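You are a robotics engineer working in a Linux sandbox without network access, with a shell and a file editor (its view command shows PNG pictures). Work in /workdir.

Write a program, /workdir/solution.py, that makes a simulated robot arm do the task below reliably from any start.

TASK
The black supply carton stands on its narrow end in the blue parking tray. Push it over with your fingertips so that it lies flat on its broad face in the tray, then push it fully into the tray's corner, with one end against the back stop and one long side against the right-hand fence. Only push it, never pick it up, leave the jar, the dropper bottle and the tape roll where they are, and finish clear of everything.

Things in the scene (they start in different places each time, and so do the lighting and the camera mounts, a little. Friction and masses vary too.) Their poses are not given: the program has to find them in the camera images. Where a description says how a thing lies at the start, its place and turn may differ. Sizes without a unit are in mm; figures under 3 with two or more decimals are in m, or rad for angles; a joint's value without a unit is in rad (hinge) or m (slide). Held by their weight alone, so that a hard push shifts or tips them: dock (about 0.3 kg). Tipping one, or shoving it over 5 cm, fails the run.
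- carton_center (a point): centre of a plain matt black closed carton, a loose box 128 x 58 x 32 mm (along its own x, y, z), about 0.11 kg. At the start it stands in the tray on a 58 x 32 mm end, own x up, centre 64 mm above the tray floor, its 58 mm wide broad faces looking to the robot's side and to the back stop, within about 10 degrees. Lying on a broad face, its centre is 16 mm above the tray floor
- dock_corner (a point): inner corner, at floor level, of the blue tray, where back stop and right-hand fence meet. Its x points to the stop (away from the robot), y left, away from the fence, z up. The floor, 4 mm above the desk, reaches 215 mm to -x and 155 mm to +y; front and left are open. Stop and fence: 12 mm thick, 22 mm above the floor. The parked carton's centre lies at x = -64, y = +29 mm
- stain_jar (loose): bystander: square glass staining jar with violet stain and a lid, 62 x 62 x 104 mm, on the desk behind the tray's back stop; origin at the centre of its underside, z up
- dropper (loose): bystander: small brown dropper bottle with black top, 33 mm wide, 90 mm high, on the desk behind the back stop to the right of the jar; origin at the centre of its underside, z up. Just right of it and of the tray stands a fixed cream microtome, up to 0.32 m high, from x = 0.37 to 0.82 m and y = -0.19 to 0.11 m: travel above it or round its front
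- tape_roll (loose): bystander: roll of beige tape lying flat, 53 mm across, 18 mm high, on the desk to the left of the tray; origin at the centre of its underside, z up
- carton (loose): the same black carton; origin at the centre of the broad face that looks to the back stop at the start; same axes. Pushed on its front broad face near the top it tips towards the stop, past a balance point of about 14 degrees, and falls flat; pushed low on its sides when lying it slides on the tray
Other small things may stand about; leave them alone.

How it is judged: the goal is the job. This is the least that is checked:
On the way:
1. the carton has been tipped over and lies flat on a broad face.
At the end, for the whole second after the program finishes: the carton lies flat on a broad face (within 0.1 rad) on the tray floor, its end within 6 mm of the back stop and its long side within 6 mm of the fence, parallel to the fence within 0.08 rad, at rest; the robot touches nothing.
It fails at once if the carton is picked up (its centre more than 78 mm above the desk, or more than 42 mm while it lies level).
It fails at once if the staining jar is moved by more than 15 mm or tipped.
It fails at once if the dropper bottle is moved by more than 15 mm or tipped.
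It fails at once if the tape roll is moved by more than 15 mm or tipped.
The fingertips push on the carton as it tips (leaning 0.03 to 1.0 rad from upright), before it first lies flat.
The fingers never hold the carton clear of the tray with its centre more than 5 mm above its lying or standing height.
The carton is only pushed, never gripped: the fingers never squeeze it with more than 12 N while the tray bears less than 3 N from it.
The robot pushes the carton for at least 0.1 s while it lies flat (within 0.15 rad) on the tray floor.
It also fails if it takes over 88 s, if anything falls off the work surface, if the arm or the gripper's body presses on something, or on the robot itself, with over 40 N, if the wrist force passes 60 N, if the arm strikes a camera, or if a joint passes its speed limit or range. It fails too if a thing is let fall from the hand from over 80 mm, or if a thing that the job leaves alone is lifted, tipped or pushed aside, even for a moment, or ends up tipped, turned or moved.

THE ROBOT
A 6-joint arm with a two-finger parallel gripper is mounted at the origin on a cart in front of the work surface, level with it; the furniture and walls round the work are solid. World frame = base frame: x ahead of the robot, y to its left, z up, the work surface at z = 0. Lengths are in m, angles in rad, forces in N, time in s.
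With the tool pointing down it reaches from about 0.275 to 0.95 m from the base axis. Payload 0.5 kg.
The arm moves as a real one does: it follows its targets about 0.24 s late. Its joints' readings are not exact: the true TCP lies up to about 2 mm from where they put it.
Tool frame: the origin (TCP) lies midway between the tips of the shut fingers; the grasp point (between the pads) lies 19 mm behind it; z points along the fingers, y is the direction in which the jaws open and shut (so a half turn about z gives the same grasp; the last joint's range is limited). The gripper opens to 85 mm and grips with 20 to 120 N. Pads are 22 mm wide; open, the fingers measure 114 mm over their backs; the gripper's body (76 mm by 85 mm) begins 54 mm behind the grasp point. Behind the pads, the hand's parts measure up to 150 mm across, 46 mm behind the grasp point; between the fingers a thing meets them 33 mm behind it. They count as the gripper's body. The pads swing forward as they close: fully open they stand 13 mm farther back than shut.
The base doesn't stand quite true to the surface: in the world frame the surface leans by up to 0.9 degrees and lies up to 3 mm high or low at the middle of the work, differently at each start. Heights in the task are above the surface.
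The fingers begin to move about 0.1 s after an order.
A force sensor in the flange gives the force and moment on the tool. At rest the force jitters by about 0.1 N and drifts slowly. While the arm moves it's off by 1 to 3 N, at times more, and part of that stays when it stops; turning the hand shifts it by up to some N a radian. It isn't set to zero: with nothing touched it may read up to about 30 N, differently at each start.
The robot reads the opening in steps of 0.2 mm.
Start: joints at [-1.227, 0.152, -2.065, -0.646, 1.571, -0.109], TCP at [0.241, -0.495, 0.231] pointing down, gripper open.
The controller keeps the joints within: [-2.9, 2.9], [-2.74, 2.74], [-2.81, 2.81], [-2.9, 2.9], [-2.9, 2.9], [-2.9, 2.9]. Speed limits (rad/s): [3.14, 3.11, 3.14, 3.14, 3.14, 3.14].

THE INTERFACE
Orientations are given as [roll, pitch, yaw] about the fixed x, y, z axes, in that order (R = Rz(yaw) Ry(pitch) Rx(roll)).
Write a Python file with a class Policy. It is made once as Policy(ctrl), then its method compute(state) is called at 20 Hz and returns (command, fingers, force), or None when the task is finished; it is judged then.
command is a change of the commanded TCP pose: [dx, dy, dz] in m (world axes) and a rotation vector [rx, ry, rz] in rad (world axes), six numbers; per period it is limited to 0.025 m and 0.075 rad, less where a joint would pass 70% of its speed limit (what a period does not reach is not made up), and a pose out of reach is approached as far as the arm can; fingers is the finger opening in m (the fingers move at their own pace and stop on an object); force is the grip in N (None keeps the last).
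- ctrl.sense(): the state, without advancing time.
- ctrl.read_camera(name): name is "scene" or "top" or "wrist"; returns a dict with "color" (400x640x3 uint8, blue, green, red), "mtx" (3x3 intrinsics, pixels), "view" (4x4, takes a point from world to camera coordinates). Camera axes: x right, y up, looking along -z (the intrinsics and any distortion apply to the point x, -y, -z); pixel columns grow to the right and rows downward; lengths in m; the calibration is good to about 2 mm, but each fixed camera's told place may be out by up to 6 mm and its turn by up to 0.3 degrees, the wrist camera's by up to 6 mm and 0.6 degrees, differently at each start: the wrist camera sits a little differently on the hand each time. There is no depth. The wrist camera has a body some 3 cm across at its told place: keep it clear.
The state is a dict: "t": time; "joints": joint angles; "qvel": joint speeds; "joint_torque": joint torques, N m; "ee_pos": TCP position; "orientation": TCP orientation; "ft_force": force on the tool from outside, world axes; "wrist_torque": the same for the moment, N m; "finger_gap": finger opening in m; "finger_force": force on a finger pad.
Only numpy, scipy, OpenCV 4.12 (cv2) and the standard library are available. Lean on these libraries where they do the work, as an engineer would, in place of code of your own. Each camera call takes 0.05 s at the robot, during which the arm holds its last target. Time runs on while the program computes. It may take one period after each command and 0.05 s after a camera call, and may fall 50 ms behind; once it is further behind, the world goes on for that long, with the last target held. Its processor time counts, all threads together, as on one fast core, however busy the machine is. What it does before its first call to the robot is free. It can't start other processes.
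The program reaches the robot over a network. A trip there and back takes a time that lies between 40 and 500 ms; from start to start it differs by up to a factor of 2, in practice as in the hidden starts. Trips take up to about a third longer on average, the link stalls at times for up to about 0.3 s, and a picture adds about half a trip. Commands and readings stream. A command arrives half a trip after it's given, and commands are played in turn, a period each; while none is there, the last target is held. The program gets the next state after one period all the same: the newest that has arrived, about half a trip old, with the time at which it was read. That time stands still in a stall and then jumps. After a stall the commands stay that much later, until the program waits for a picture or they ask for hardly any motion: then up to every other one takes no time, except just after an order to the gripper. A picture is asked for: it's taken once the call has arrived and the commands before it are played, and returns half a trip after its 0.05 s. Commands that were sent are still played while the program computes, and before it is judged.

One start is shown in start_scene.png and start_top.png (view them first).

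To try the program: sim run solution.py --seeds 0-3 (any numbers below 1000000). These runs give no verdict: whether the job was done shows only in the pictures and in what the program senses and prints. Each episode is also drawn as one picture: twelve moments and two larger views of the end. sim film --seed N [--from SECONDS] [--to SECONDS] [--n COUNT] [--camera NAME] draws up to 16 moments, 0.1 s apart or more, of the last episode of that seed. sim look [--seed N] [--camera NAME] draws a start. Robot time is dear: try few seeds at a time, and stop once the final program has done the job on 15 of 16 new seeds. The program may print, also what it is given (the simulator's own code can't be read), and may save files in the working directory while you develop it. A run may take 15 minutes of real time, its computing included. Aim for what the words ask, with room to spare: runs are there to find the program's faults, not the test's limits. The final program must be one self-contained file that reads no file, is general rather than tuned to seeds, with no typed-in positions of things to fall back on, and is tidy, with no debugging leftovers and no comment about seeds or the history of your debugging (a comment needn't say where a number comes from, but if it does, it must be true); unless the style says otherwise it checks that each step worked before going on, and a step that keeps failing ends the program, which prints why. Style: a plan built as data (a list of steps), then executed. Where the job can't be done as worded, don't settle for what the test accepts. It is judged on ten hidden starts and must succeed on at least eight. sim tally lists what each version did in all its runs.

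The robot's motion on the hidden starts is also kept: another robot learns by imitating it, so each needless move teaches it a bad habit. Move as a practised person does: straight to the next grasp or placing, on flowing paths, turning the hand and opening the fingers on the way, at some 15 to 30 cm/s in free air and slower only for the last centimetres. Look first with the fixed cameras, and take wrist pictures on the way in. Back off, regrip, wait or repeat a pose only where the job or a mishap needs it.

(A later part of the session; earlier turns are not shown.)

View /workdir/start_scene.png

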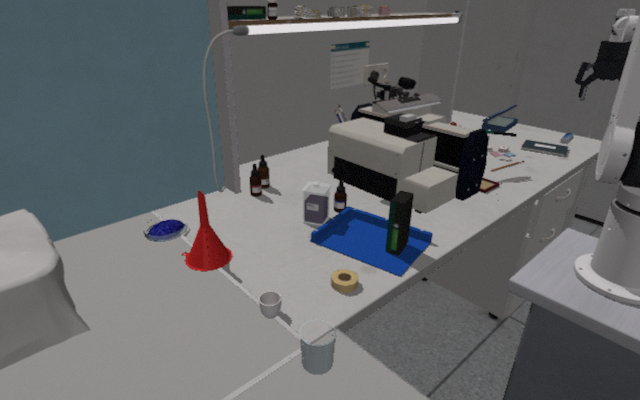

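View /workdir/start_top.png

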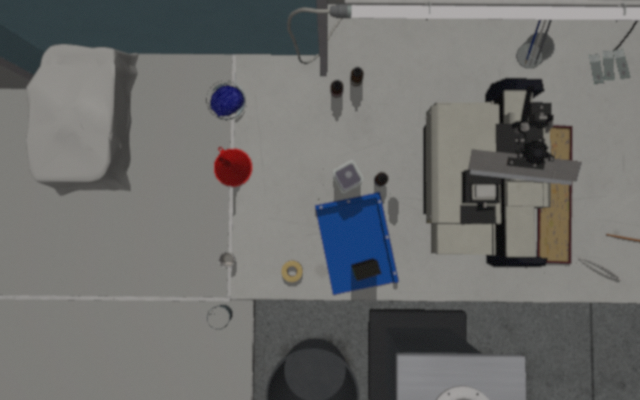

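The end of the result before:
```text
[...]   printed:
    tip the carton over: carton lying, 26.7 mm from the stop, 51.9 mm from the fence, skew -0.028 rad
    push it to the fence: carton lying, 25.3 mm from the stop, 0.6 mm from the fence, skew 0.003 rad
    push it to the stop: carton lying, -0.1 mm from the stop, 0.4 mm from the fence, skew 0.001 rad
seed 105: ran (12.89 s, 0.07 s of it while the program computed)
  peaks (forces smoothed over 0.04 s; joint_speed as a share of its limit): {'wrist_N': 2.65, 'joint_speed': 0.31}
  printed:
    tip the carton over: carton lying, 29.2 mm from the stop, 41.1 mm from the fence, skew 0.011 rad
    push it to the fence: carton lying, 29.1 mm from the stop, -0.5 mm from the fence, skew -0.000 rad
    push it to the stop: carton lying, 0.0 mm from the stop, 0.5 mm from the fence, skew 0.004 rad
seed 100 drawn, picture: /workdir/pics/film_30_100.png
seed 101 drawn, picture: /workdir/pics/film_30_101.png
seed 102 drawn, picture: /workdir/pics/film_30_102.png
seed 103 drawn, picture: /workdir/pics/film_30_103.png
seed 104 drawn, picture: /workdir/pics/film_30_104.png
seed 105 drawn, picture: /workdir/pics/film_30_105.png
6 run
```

```bash
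cd /workdir; sim run solution.py --seeds 106-115 | grep -v "^  printed"; python3 - <<'E'
import cv2,glob,numpy as np
t=[]
for s in range(100,116):
    im=cv2.imread(sorted(glob.glob(f'pics/film_*_{s}.png'))[-1]);c=cv2.resize(im[780:1020,810:1050],None,fx=2,fy=2,interpolation=cv2.INTER_CUBIC)
    cv2.putText(c,str(s),(5,25),0,.8,(0,0,255),2);t.append(c)
cv2.imwrite('pics/ends.png',np.vstack([np.hstack(t[i:i+4]) for i in range(0,16,4)]))
E
```

View /workdir/pics/ends.png

```text
seed 106: ran (12.68 s, 0.07 s of it while the program computed)
  peaks (forces smoothed over 0.04 s; joint_speed as a share of its limit): {'wrist_N': 1.78, 'joint_speed': 0.3}
    tip the carton over: carton lying, 10.9 mm from the stop, 37.9 mm from the fence, skew -0.089 rad
    push it to the fence: carton lying, 11.3 mm from the stop, 0.5 mm from the fence, skew -0.003 rad
    push it to the stop: carton lying, 0.0 mm from the stop, 0.1 mm from the fence, skew 0.001 rad
seed 107: ran (12.49 s, 0.07 s of it while the program computed)
  peaks (forces smoothed over 0.04 s; joint_speed as a share of its limit): {'wrist_N': 2.79, 'joint_speed': 0.33}
    tip the carton over: carton lying, 24.2 mm from the stop, 56.0 mm from the fence, skew 0.148 rad
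    push it to the fence: carton lying, 30.6 mm from the stop, 0.7 mm from the fence, skew 0.004 rad
    push it to the stop: carton lying, 0.2 mm from the stop, 0.1 mm from the fence, skew 0.001 rad
seed 108: ran (12.72 s, 0.07 s of it while the program computed)
  peaks (forces smoothed over 0.04 s; joint_speed as a share of its limit): {'wrist_N': 2.24, 'joint_speed': 0.33}
    tip the carton over: carton lying, 29.2 mm from the stop, 52.6 mm from the fence, skew 0.119 rad
    push it to the fence: carton lying, 33.8 mm from the stop, 0.5 mm from the fence, skew 0.001 rad
    push it to the stop: carton lying, -0.1 mm from the stop, 0.2 mm from the fence, skew -0.002 rad
seed 109: ran (12.84 s, 0.07 s of it while the program computed)
  peaks (forces smoothed over 0.04 s; joint_speed as a share of its limit): {'wrist_N': 1.74, 'joint_speed': 0.3}
    tip the carton over: carton lying, 21.7 mm from the stop, 40.6 mm from the fence, skew 0.004 rad
    push it to the fence: carton lying, 21.8 mm from the stop, 0.3 mm from the fence, skew -0.000 rad
    push it to the stop: carton lying, 0.1 mm from the stop, 0.6 mm from the fence, skew -0.000 rad
seed 110: ran (13.17 s, 0.07 s of it while the program computed)
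  peaks (forces smoothed over 0.04 s; joint_speed as a share of its limit): {'wrist_N': 3.39, 'joint_speed': 0.31}
    tip the carton over: carton lying, 31.5 mm from the stop, 62.2 mm from the fence, skew 0.060 rad
    push it to the fence: carton lying, 34.0 mm from the stop, 0.5 mm from the fence, skew -0.002 rad
    push it to the stop: carton lying, 0.1 mm from the stop, 0.2 mm from the fence, skew 0.000 rad
seed 111: ran (12.41 s, 0.08 s of it while the program computed)
  peaks (forces smoothed over 0.04 s; joint_speed as a share of its limit): {'wrist_N': 2.49, 'joint_speed': 0.33}
    tip the carton over: carton lying, 17.0 mm from the stop, 56.0 mm from the fence, skew 0.139 rad
    push it to the fence: carton lying, 23.1 mm from the stop, 0.7 mm from the fence, skew -0.002 rad
    push it to the stop: carton lying, 0.1 mm from the stop, 1.1 mm from the fence, skew 0.006 rad
seed 112: ran (13.35 s, 0.07 s of it while the program computed)
  peaks (forces smoothed over 0.04 s; joint_speed as a share of its limit): {'wrist_N': 1.99, 'joint_speed': 0.31}
    tip the carton over: carton lying, 33.5 mm from the stop, 45.9 mm from the fence, skew -0.069 rad
    push it to the fence: carton lying, 32.8 mm from the stop, -0.3 mm from the fence, skew -0.001 rad
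    push it to the stop: carton lying, -0.0 mm from the stop, 0.8 mm from the fence, skew 0.005 rad
seed 113: ran (12.92 s, 0.07 s of it while the program computed)
  peaks (forces smoothed over 0.04 s; joint_speed as a share of its limit): {'wrist_N': 1.95, 'joint_speed': 0.31}
    tip the carton over: carton lying, 22.3 mm from the stop, 57.8 mm from the fence, skew -0.102 rad
    push it to the fence: carton lying, 21.6 mm from the stop, 0.7 mm from the fence, skew -0.001 rad
    push it to the stop: carton lying, -1.4 mm from the stop, 0.4 mm from the fence, skew 0.001 rad
seed 114: ran (12.5 s, 0.17 s of it while the program computed)
  peaks (forces smoothed over 0.04 s; joint_speed as a share of its limit): {'wrist_N': 3.21, 'joint_speed': 0.32}
    tip the carton over: carton lying, 24.4 mm from the stop, 49.9 mm from the fence, skew 0.003 rad
    push it to the fence: carton lying, 24.4 mm from the stop, 0.5 mm from the fence, skew 0.001 rad
    push it to the stop: carton lying, 0.1 mm from the stop, 0.4 mm from the fence, skew 0.002 rad
seed 115: ran (12.47 s, 0.12 s of it while the program computed)
  peaks (forces smoothed over 0.04 s; joint_speed as a share of its limit): {'wrist_N': 1.88, 'joint_speed': 0.33}
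    tip the carton over: carton lying, 36.3 mm from the stop, 37.8 mm from the fence, skew -0.027 rad
    push it to the fence: carton lying, 37.2 mm from the stop, 0.3 mm from the fence, skew 0.000 rad
    push it to the stop: carton lying, -2.2 mm from the stop, -0.0 mm from the fence, skew 0.000 rad
seed 106 drawn, picture: /workdir/pics/film_40_106.png
seed 107 drawn, picture: /workdir/pics/film_40_107.png
seed 108 drawn, picture: /workdir/pics/film_40_108.png
seed 109 drawn, picture: /workdir/pics/film_40_109.png
seed 110 drawn, picture: /workdir/pics/film_40_110.png
seed 111 drawn, picture: /workdir/pics/film_40_111.png
seed 112 drawn, picture: /workdir/pics/film_40_112.png
seed 113 drawn, picture: /workdir/pics/film_40_113.png
seed 114 drawn, picture: /workdir/pics/film_40_114.png
seed 115 drawn, picture: /workdir/pics/film_40_115.png
10 run
```

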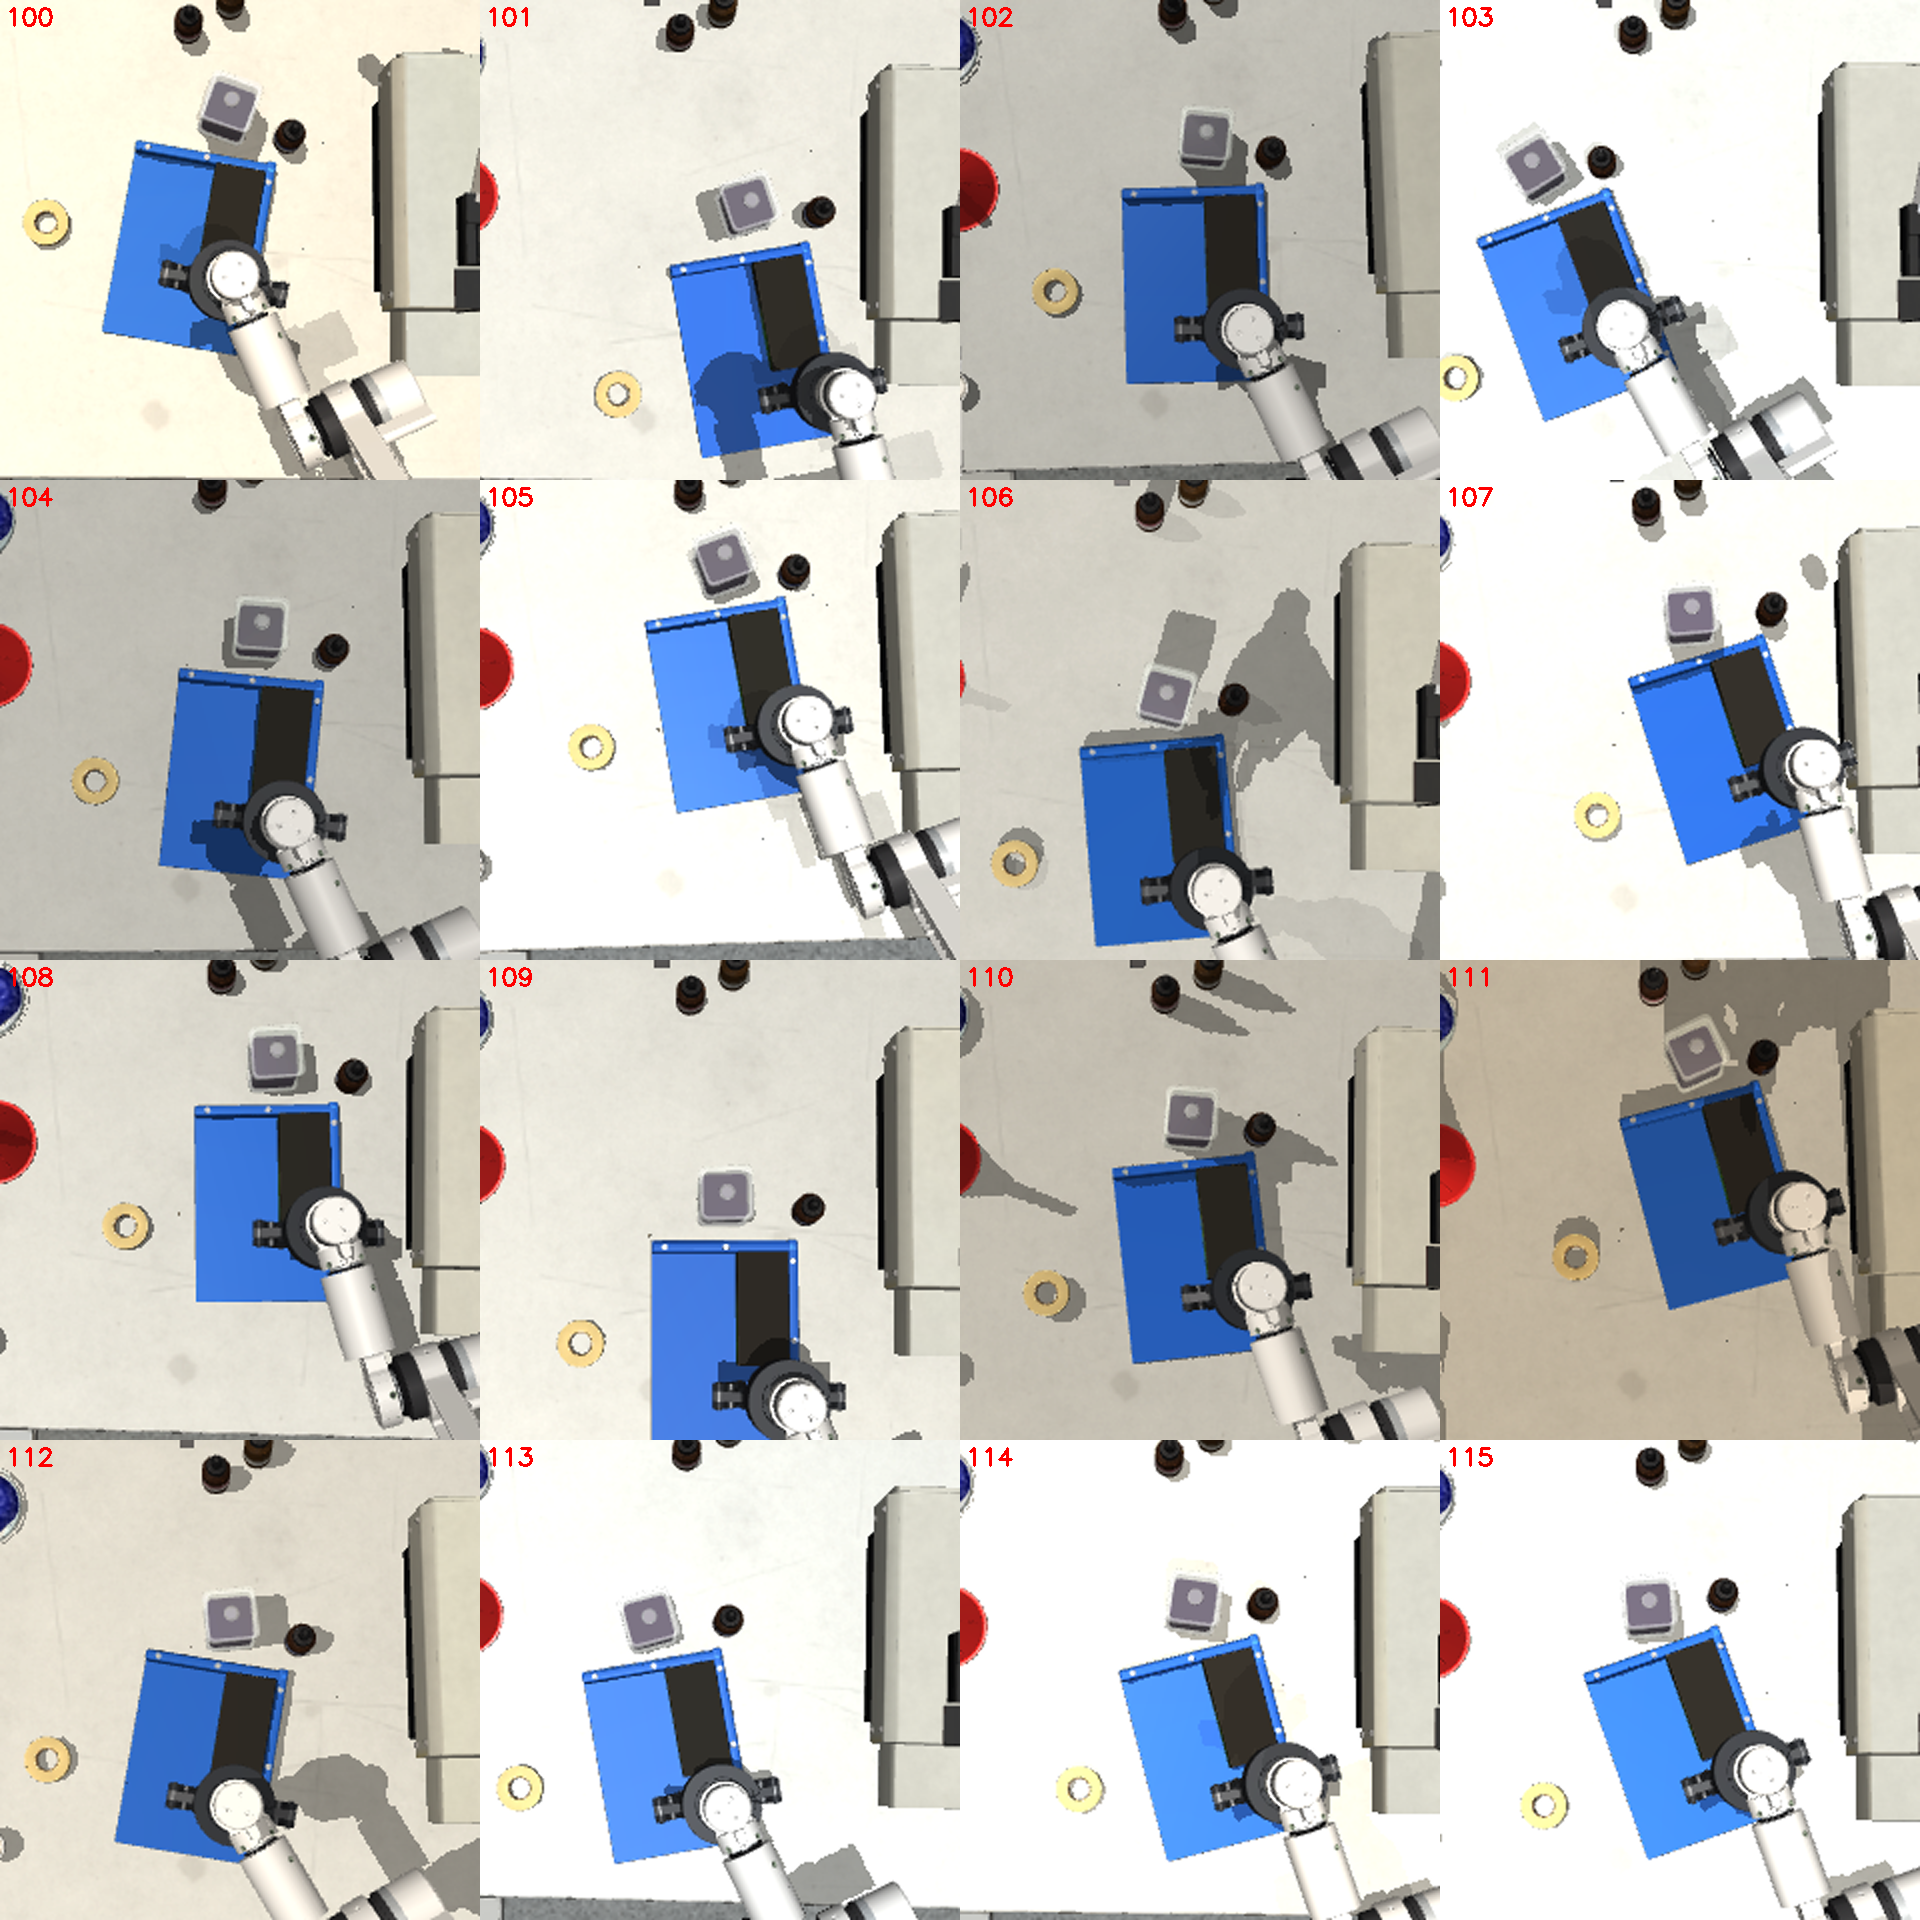

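```bash
cd /workdir; for s in $(seq 100 115); do p=$(sim film --seed $s --n 2 --camera top | awk '{print $2}'); cp $p data/ends_$s.png; done
p=$(sim film --seed 107 --from 8.6 --to 10.1 --n 4 --camera top | awk '{print $2}'); cp $p data/c107.png; p=$(sim film --seed 111 --from 8.6 --to 10.1 --n 4 --camera top | awk '{print $2}'); cp $p data/c111.png
python3 - <<'E'
import cv2,numpy as np
t=[]
for s in range(100,116):
    im=cv2.imread(f'data/ends_{s}.png');w=im.shape[1]//2;a,b=im[:,:w],im[:,w:]
    g=lambda i:cv2.cvtColor(i,cv2.COLOR_BGR2GRAY)[105:345,210:450]
    c=cv2.resize(np.dstack([g(a),g(a),g(b)]),None,fx=2,fy=2,interpolation=cv2.INTER_CUBIC);cv2.putText(c,str(s),(5,25),0,.8,(0,0,255),2);t.append(c)
print(im.shape)
cv2.imwrite('pics/diff.png',np.vstack([np.hstack(t[i:i+4]) for i in range(0,16,4)]))
r=[]
for n in(107,111):
    im=cv2.imread(f'data/c{n}.png');print(im.shape);h,w=450,600
    r.append(np.hstack([cv2.resize(im[y+170:y+330,x+310:x+470],None,fx=3,fy=3,interpolation=cv2.INTER_CUBIC) for y in(0,h) for x in(0,w)]))
cv2.imwrite('pics/clr.png',np.vstack(r))
E
sim tally | tail -15
```

View /workdir/pics/diff.png

View /workdir/pics/clr.png

```text
(450, 1200, 3)
(900, 1200, 3)
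(900, 1200, 3)
version 1, dev/cap.py: 12 runs, on seeds 0-11; peak wrist force 0 N, highest fall 0 mm, largest shift of a thing to be left alone 0 mm
version 2, dev/run_a.py: 2 runs, on seeds 0-1; peak wrist force 1 N, highest fall 25 mm, largest shift of a thing to be left alone 0 mm
version 3, dev/run_b.py: 4 runs, on seeds 2-5; peak wrist force 2 N, highest fall 25 mm, largest shift of a thing to be left alone 0 mm
version 4, dev/run_c.py: 4 runs, on seeds 6-9; peak wrist force 2 N, highest fall 24 mm, largest shift of a thing to be left alone 0 mm
version 5, dev/run_d.py: 1 runs, on seeds 10; peak wrist force 1 N, highest fall 0 mm, largest shift of a thing to be left alone 0 mm
version 6, dev/run_d.py: 1 runs, on seeds 10; peak wrist force 2 N, highest fall 18 mm, largest shift of a thing to be left alone 0 mm
version 7, solution.py as it stands: 16 runs, on seeds 100-115; peak wrist force 4 N, highest fall 26 mm, largest shift of a thing to be left alone 0 mm
```

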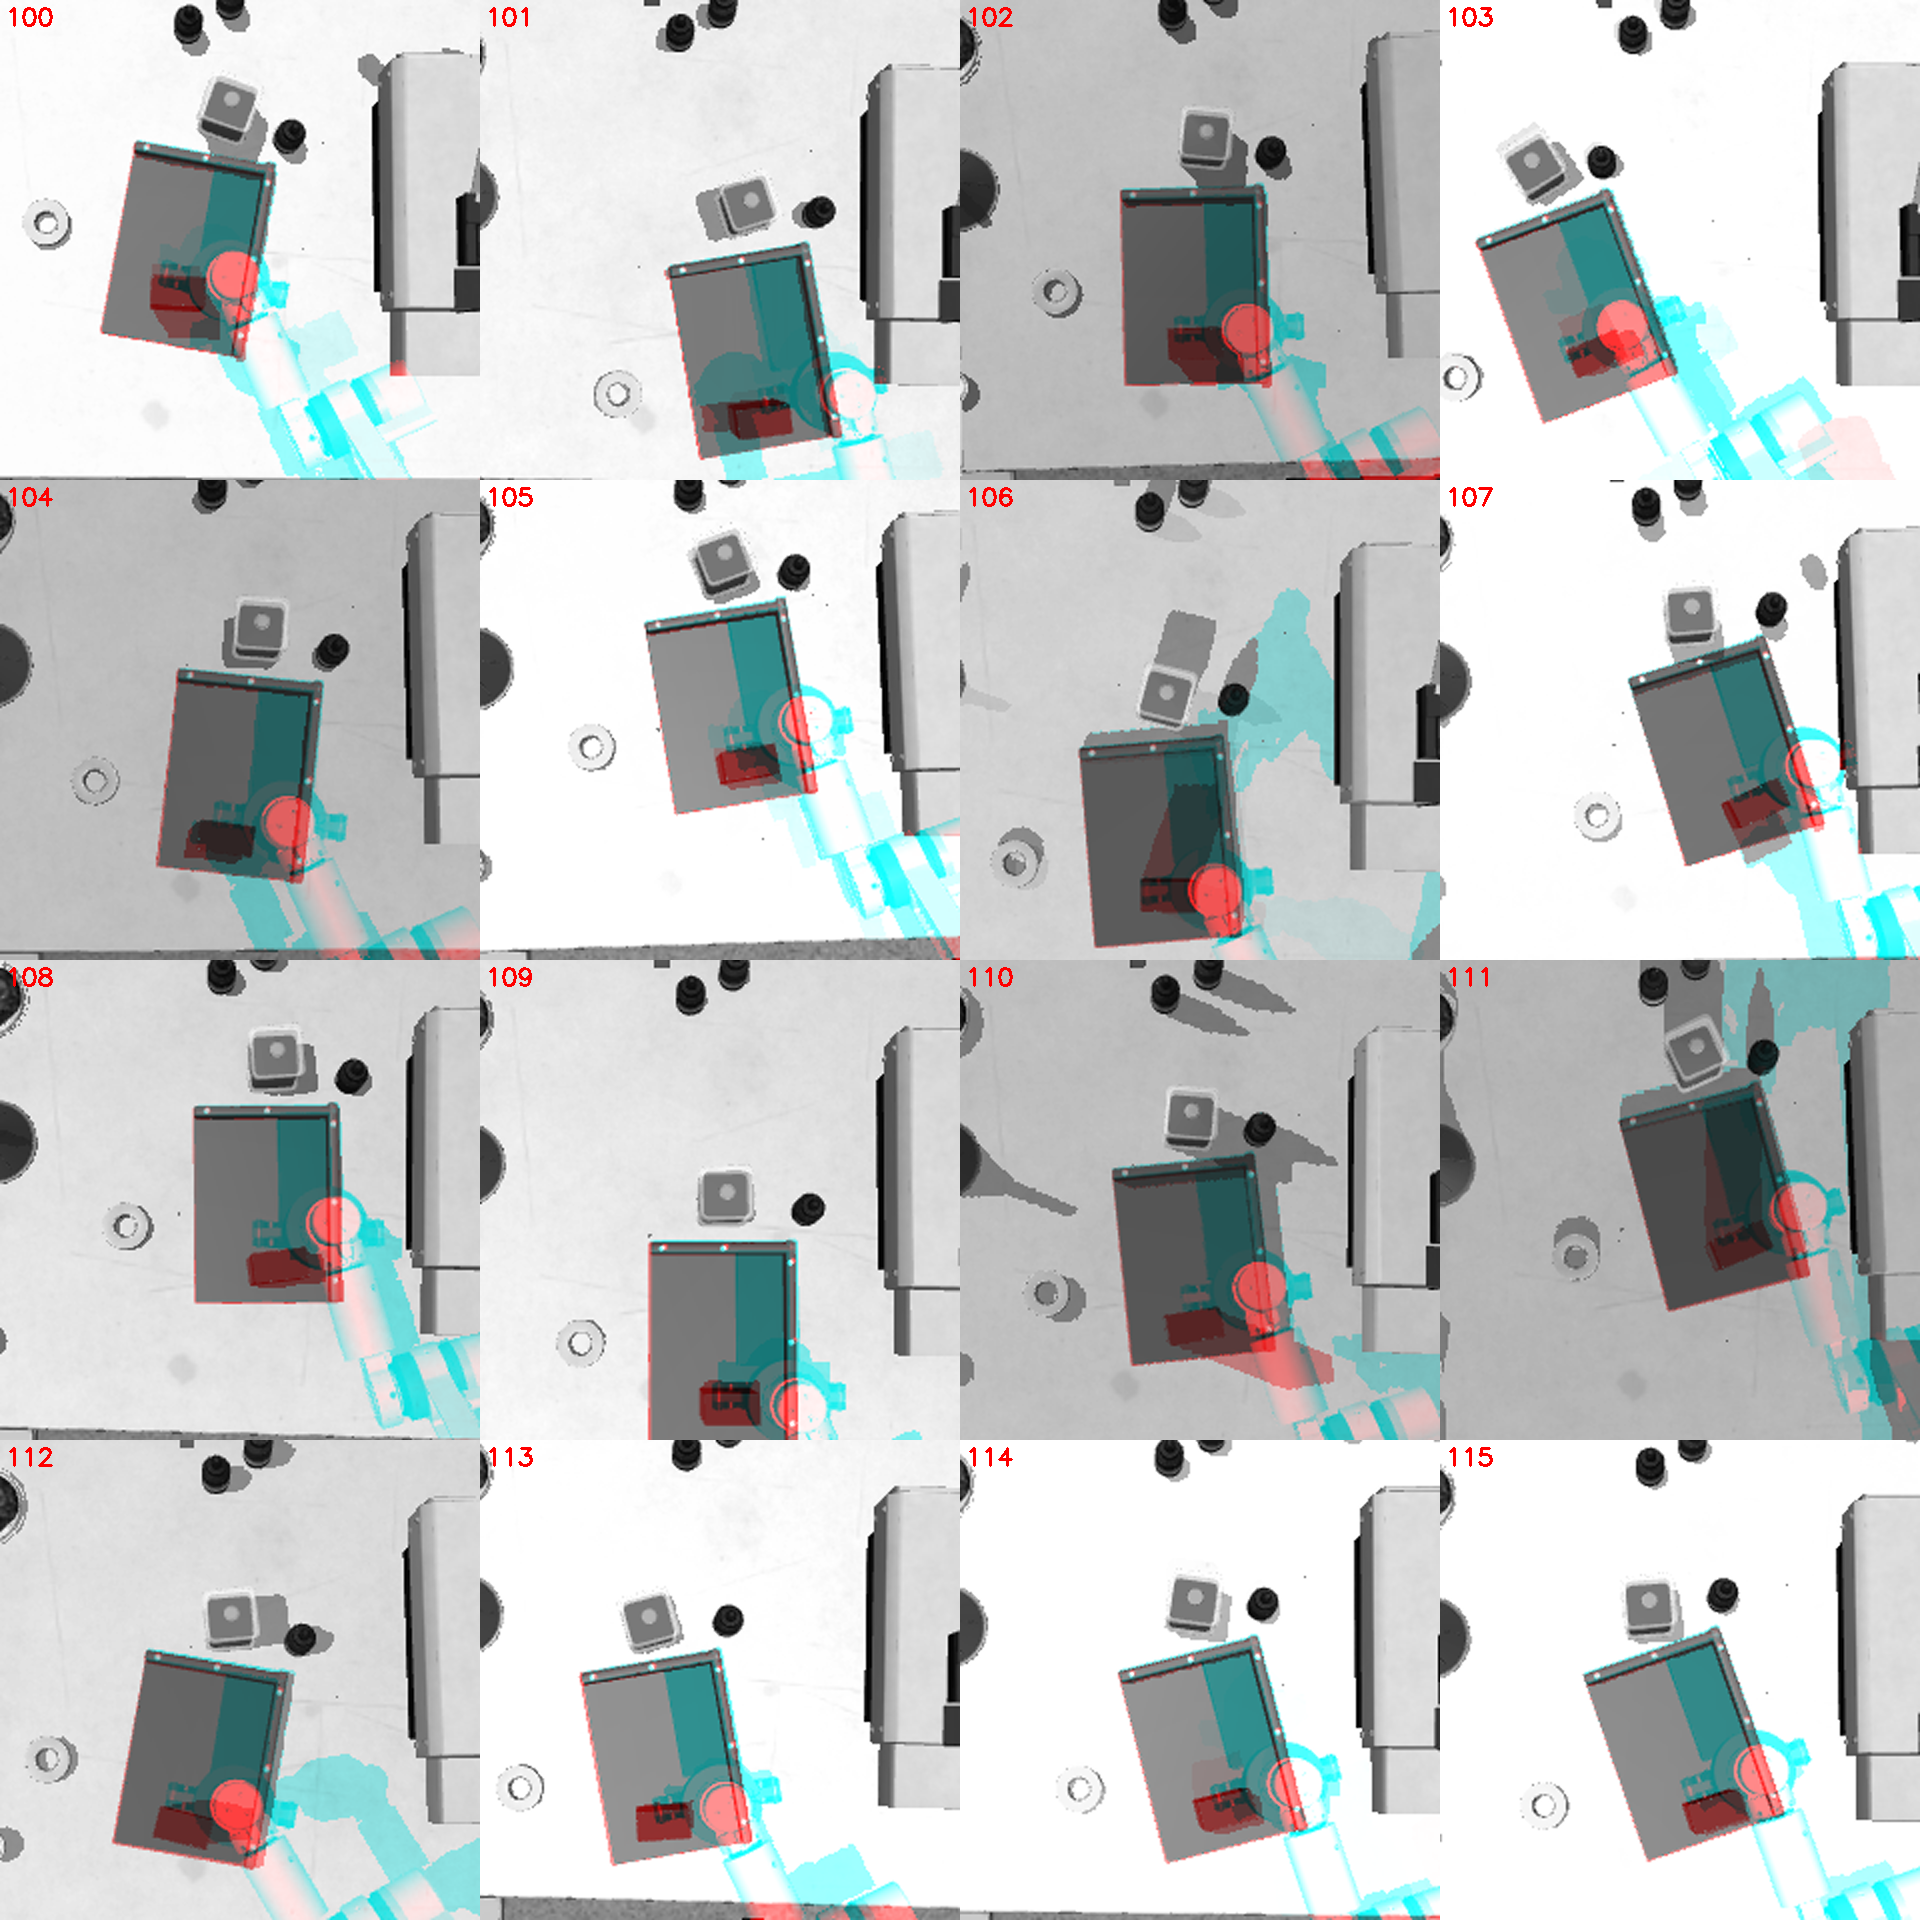

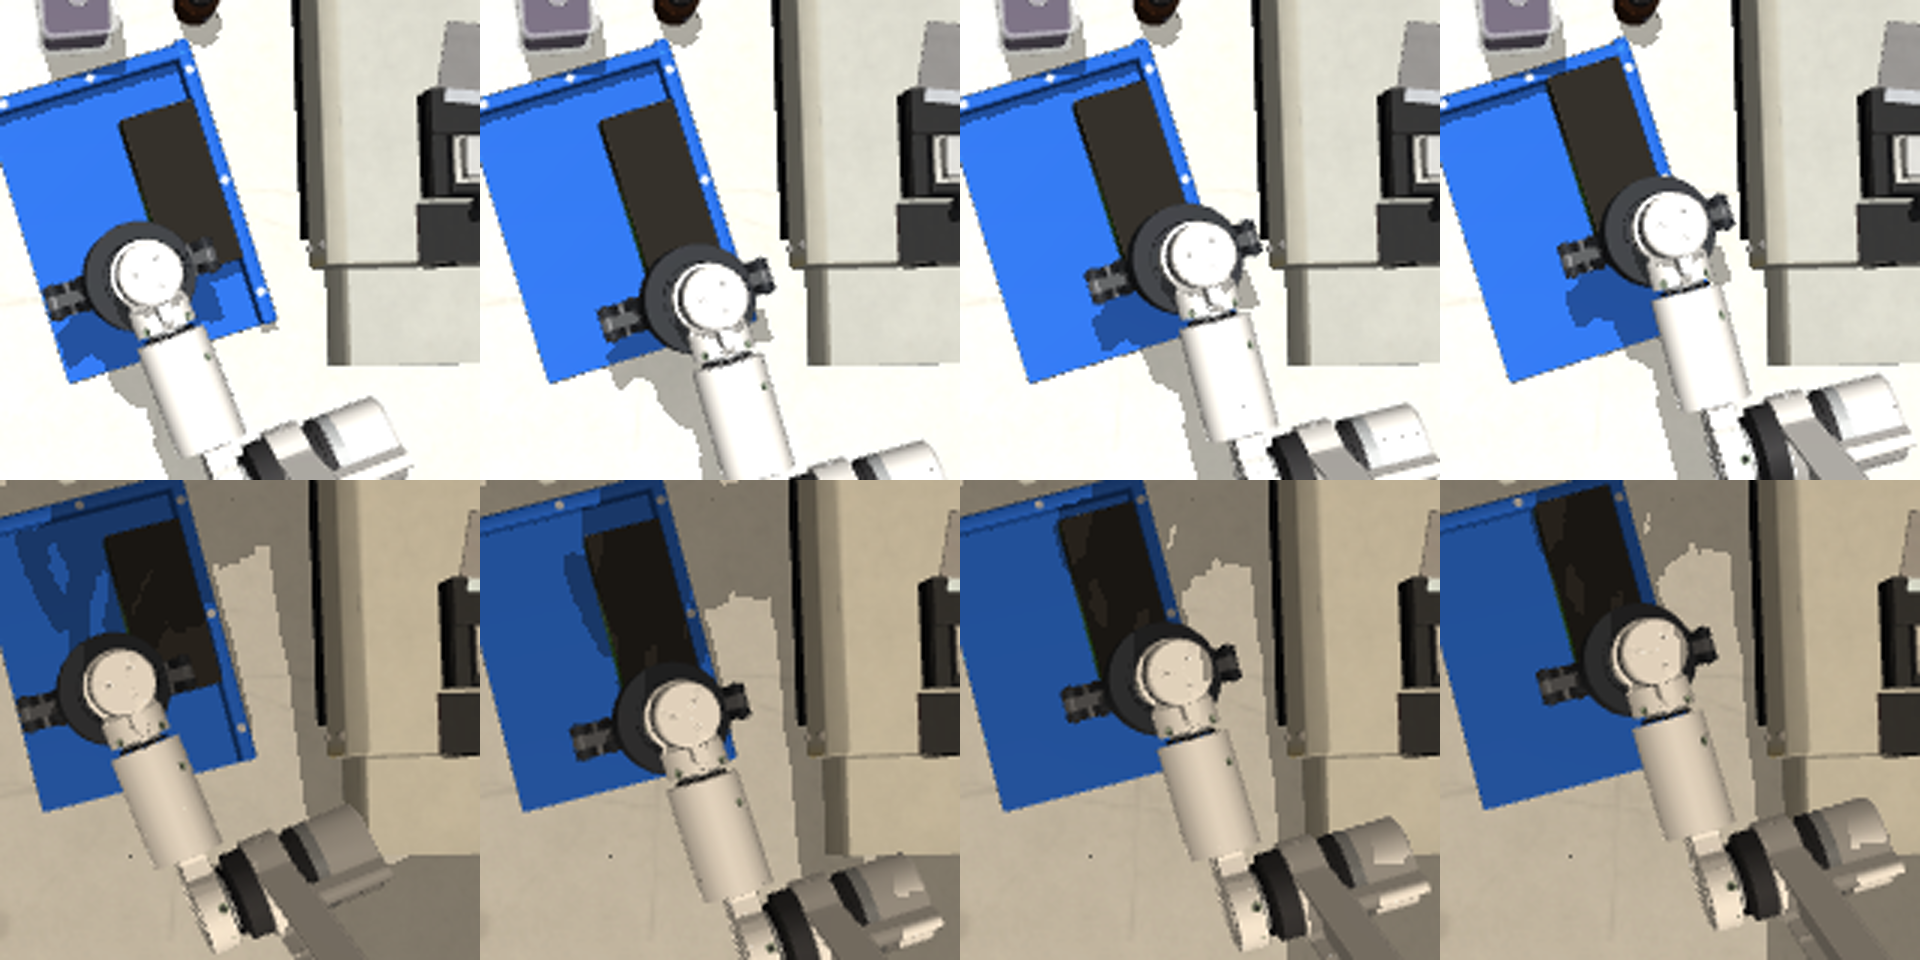

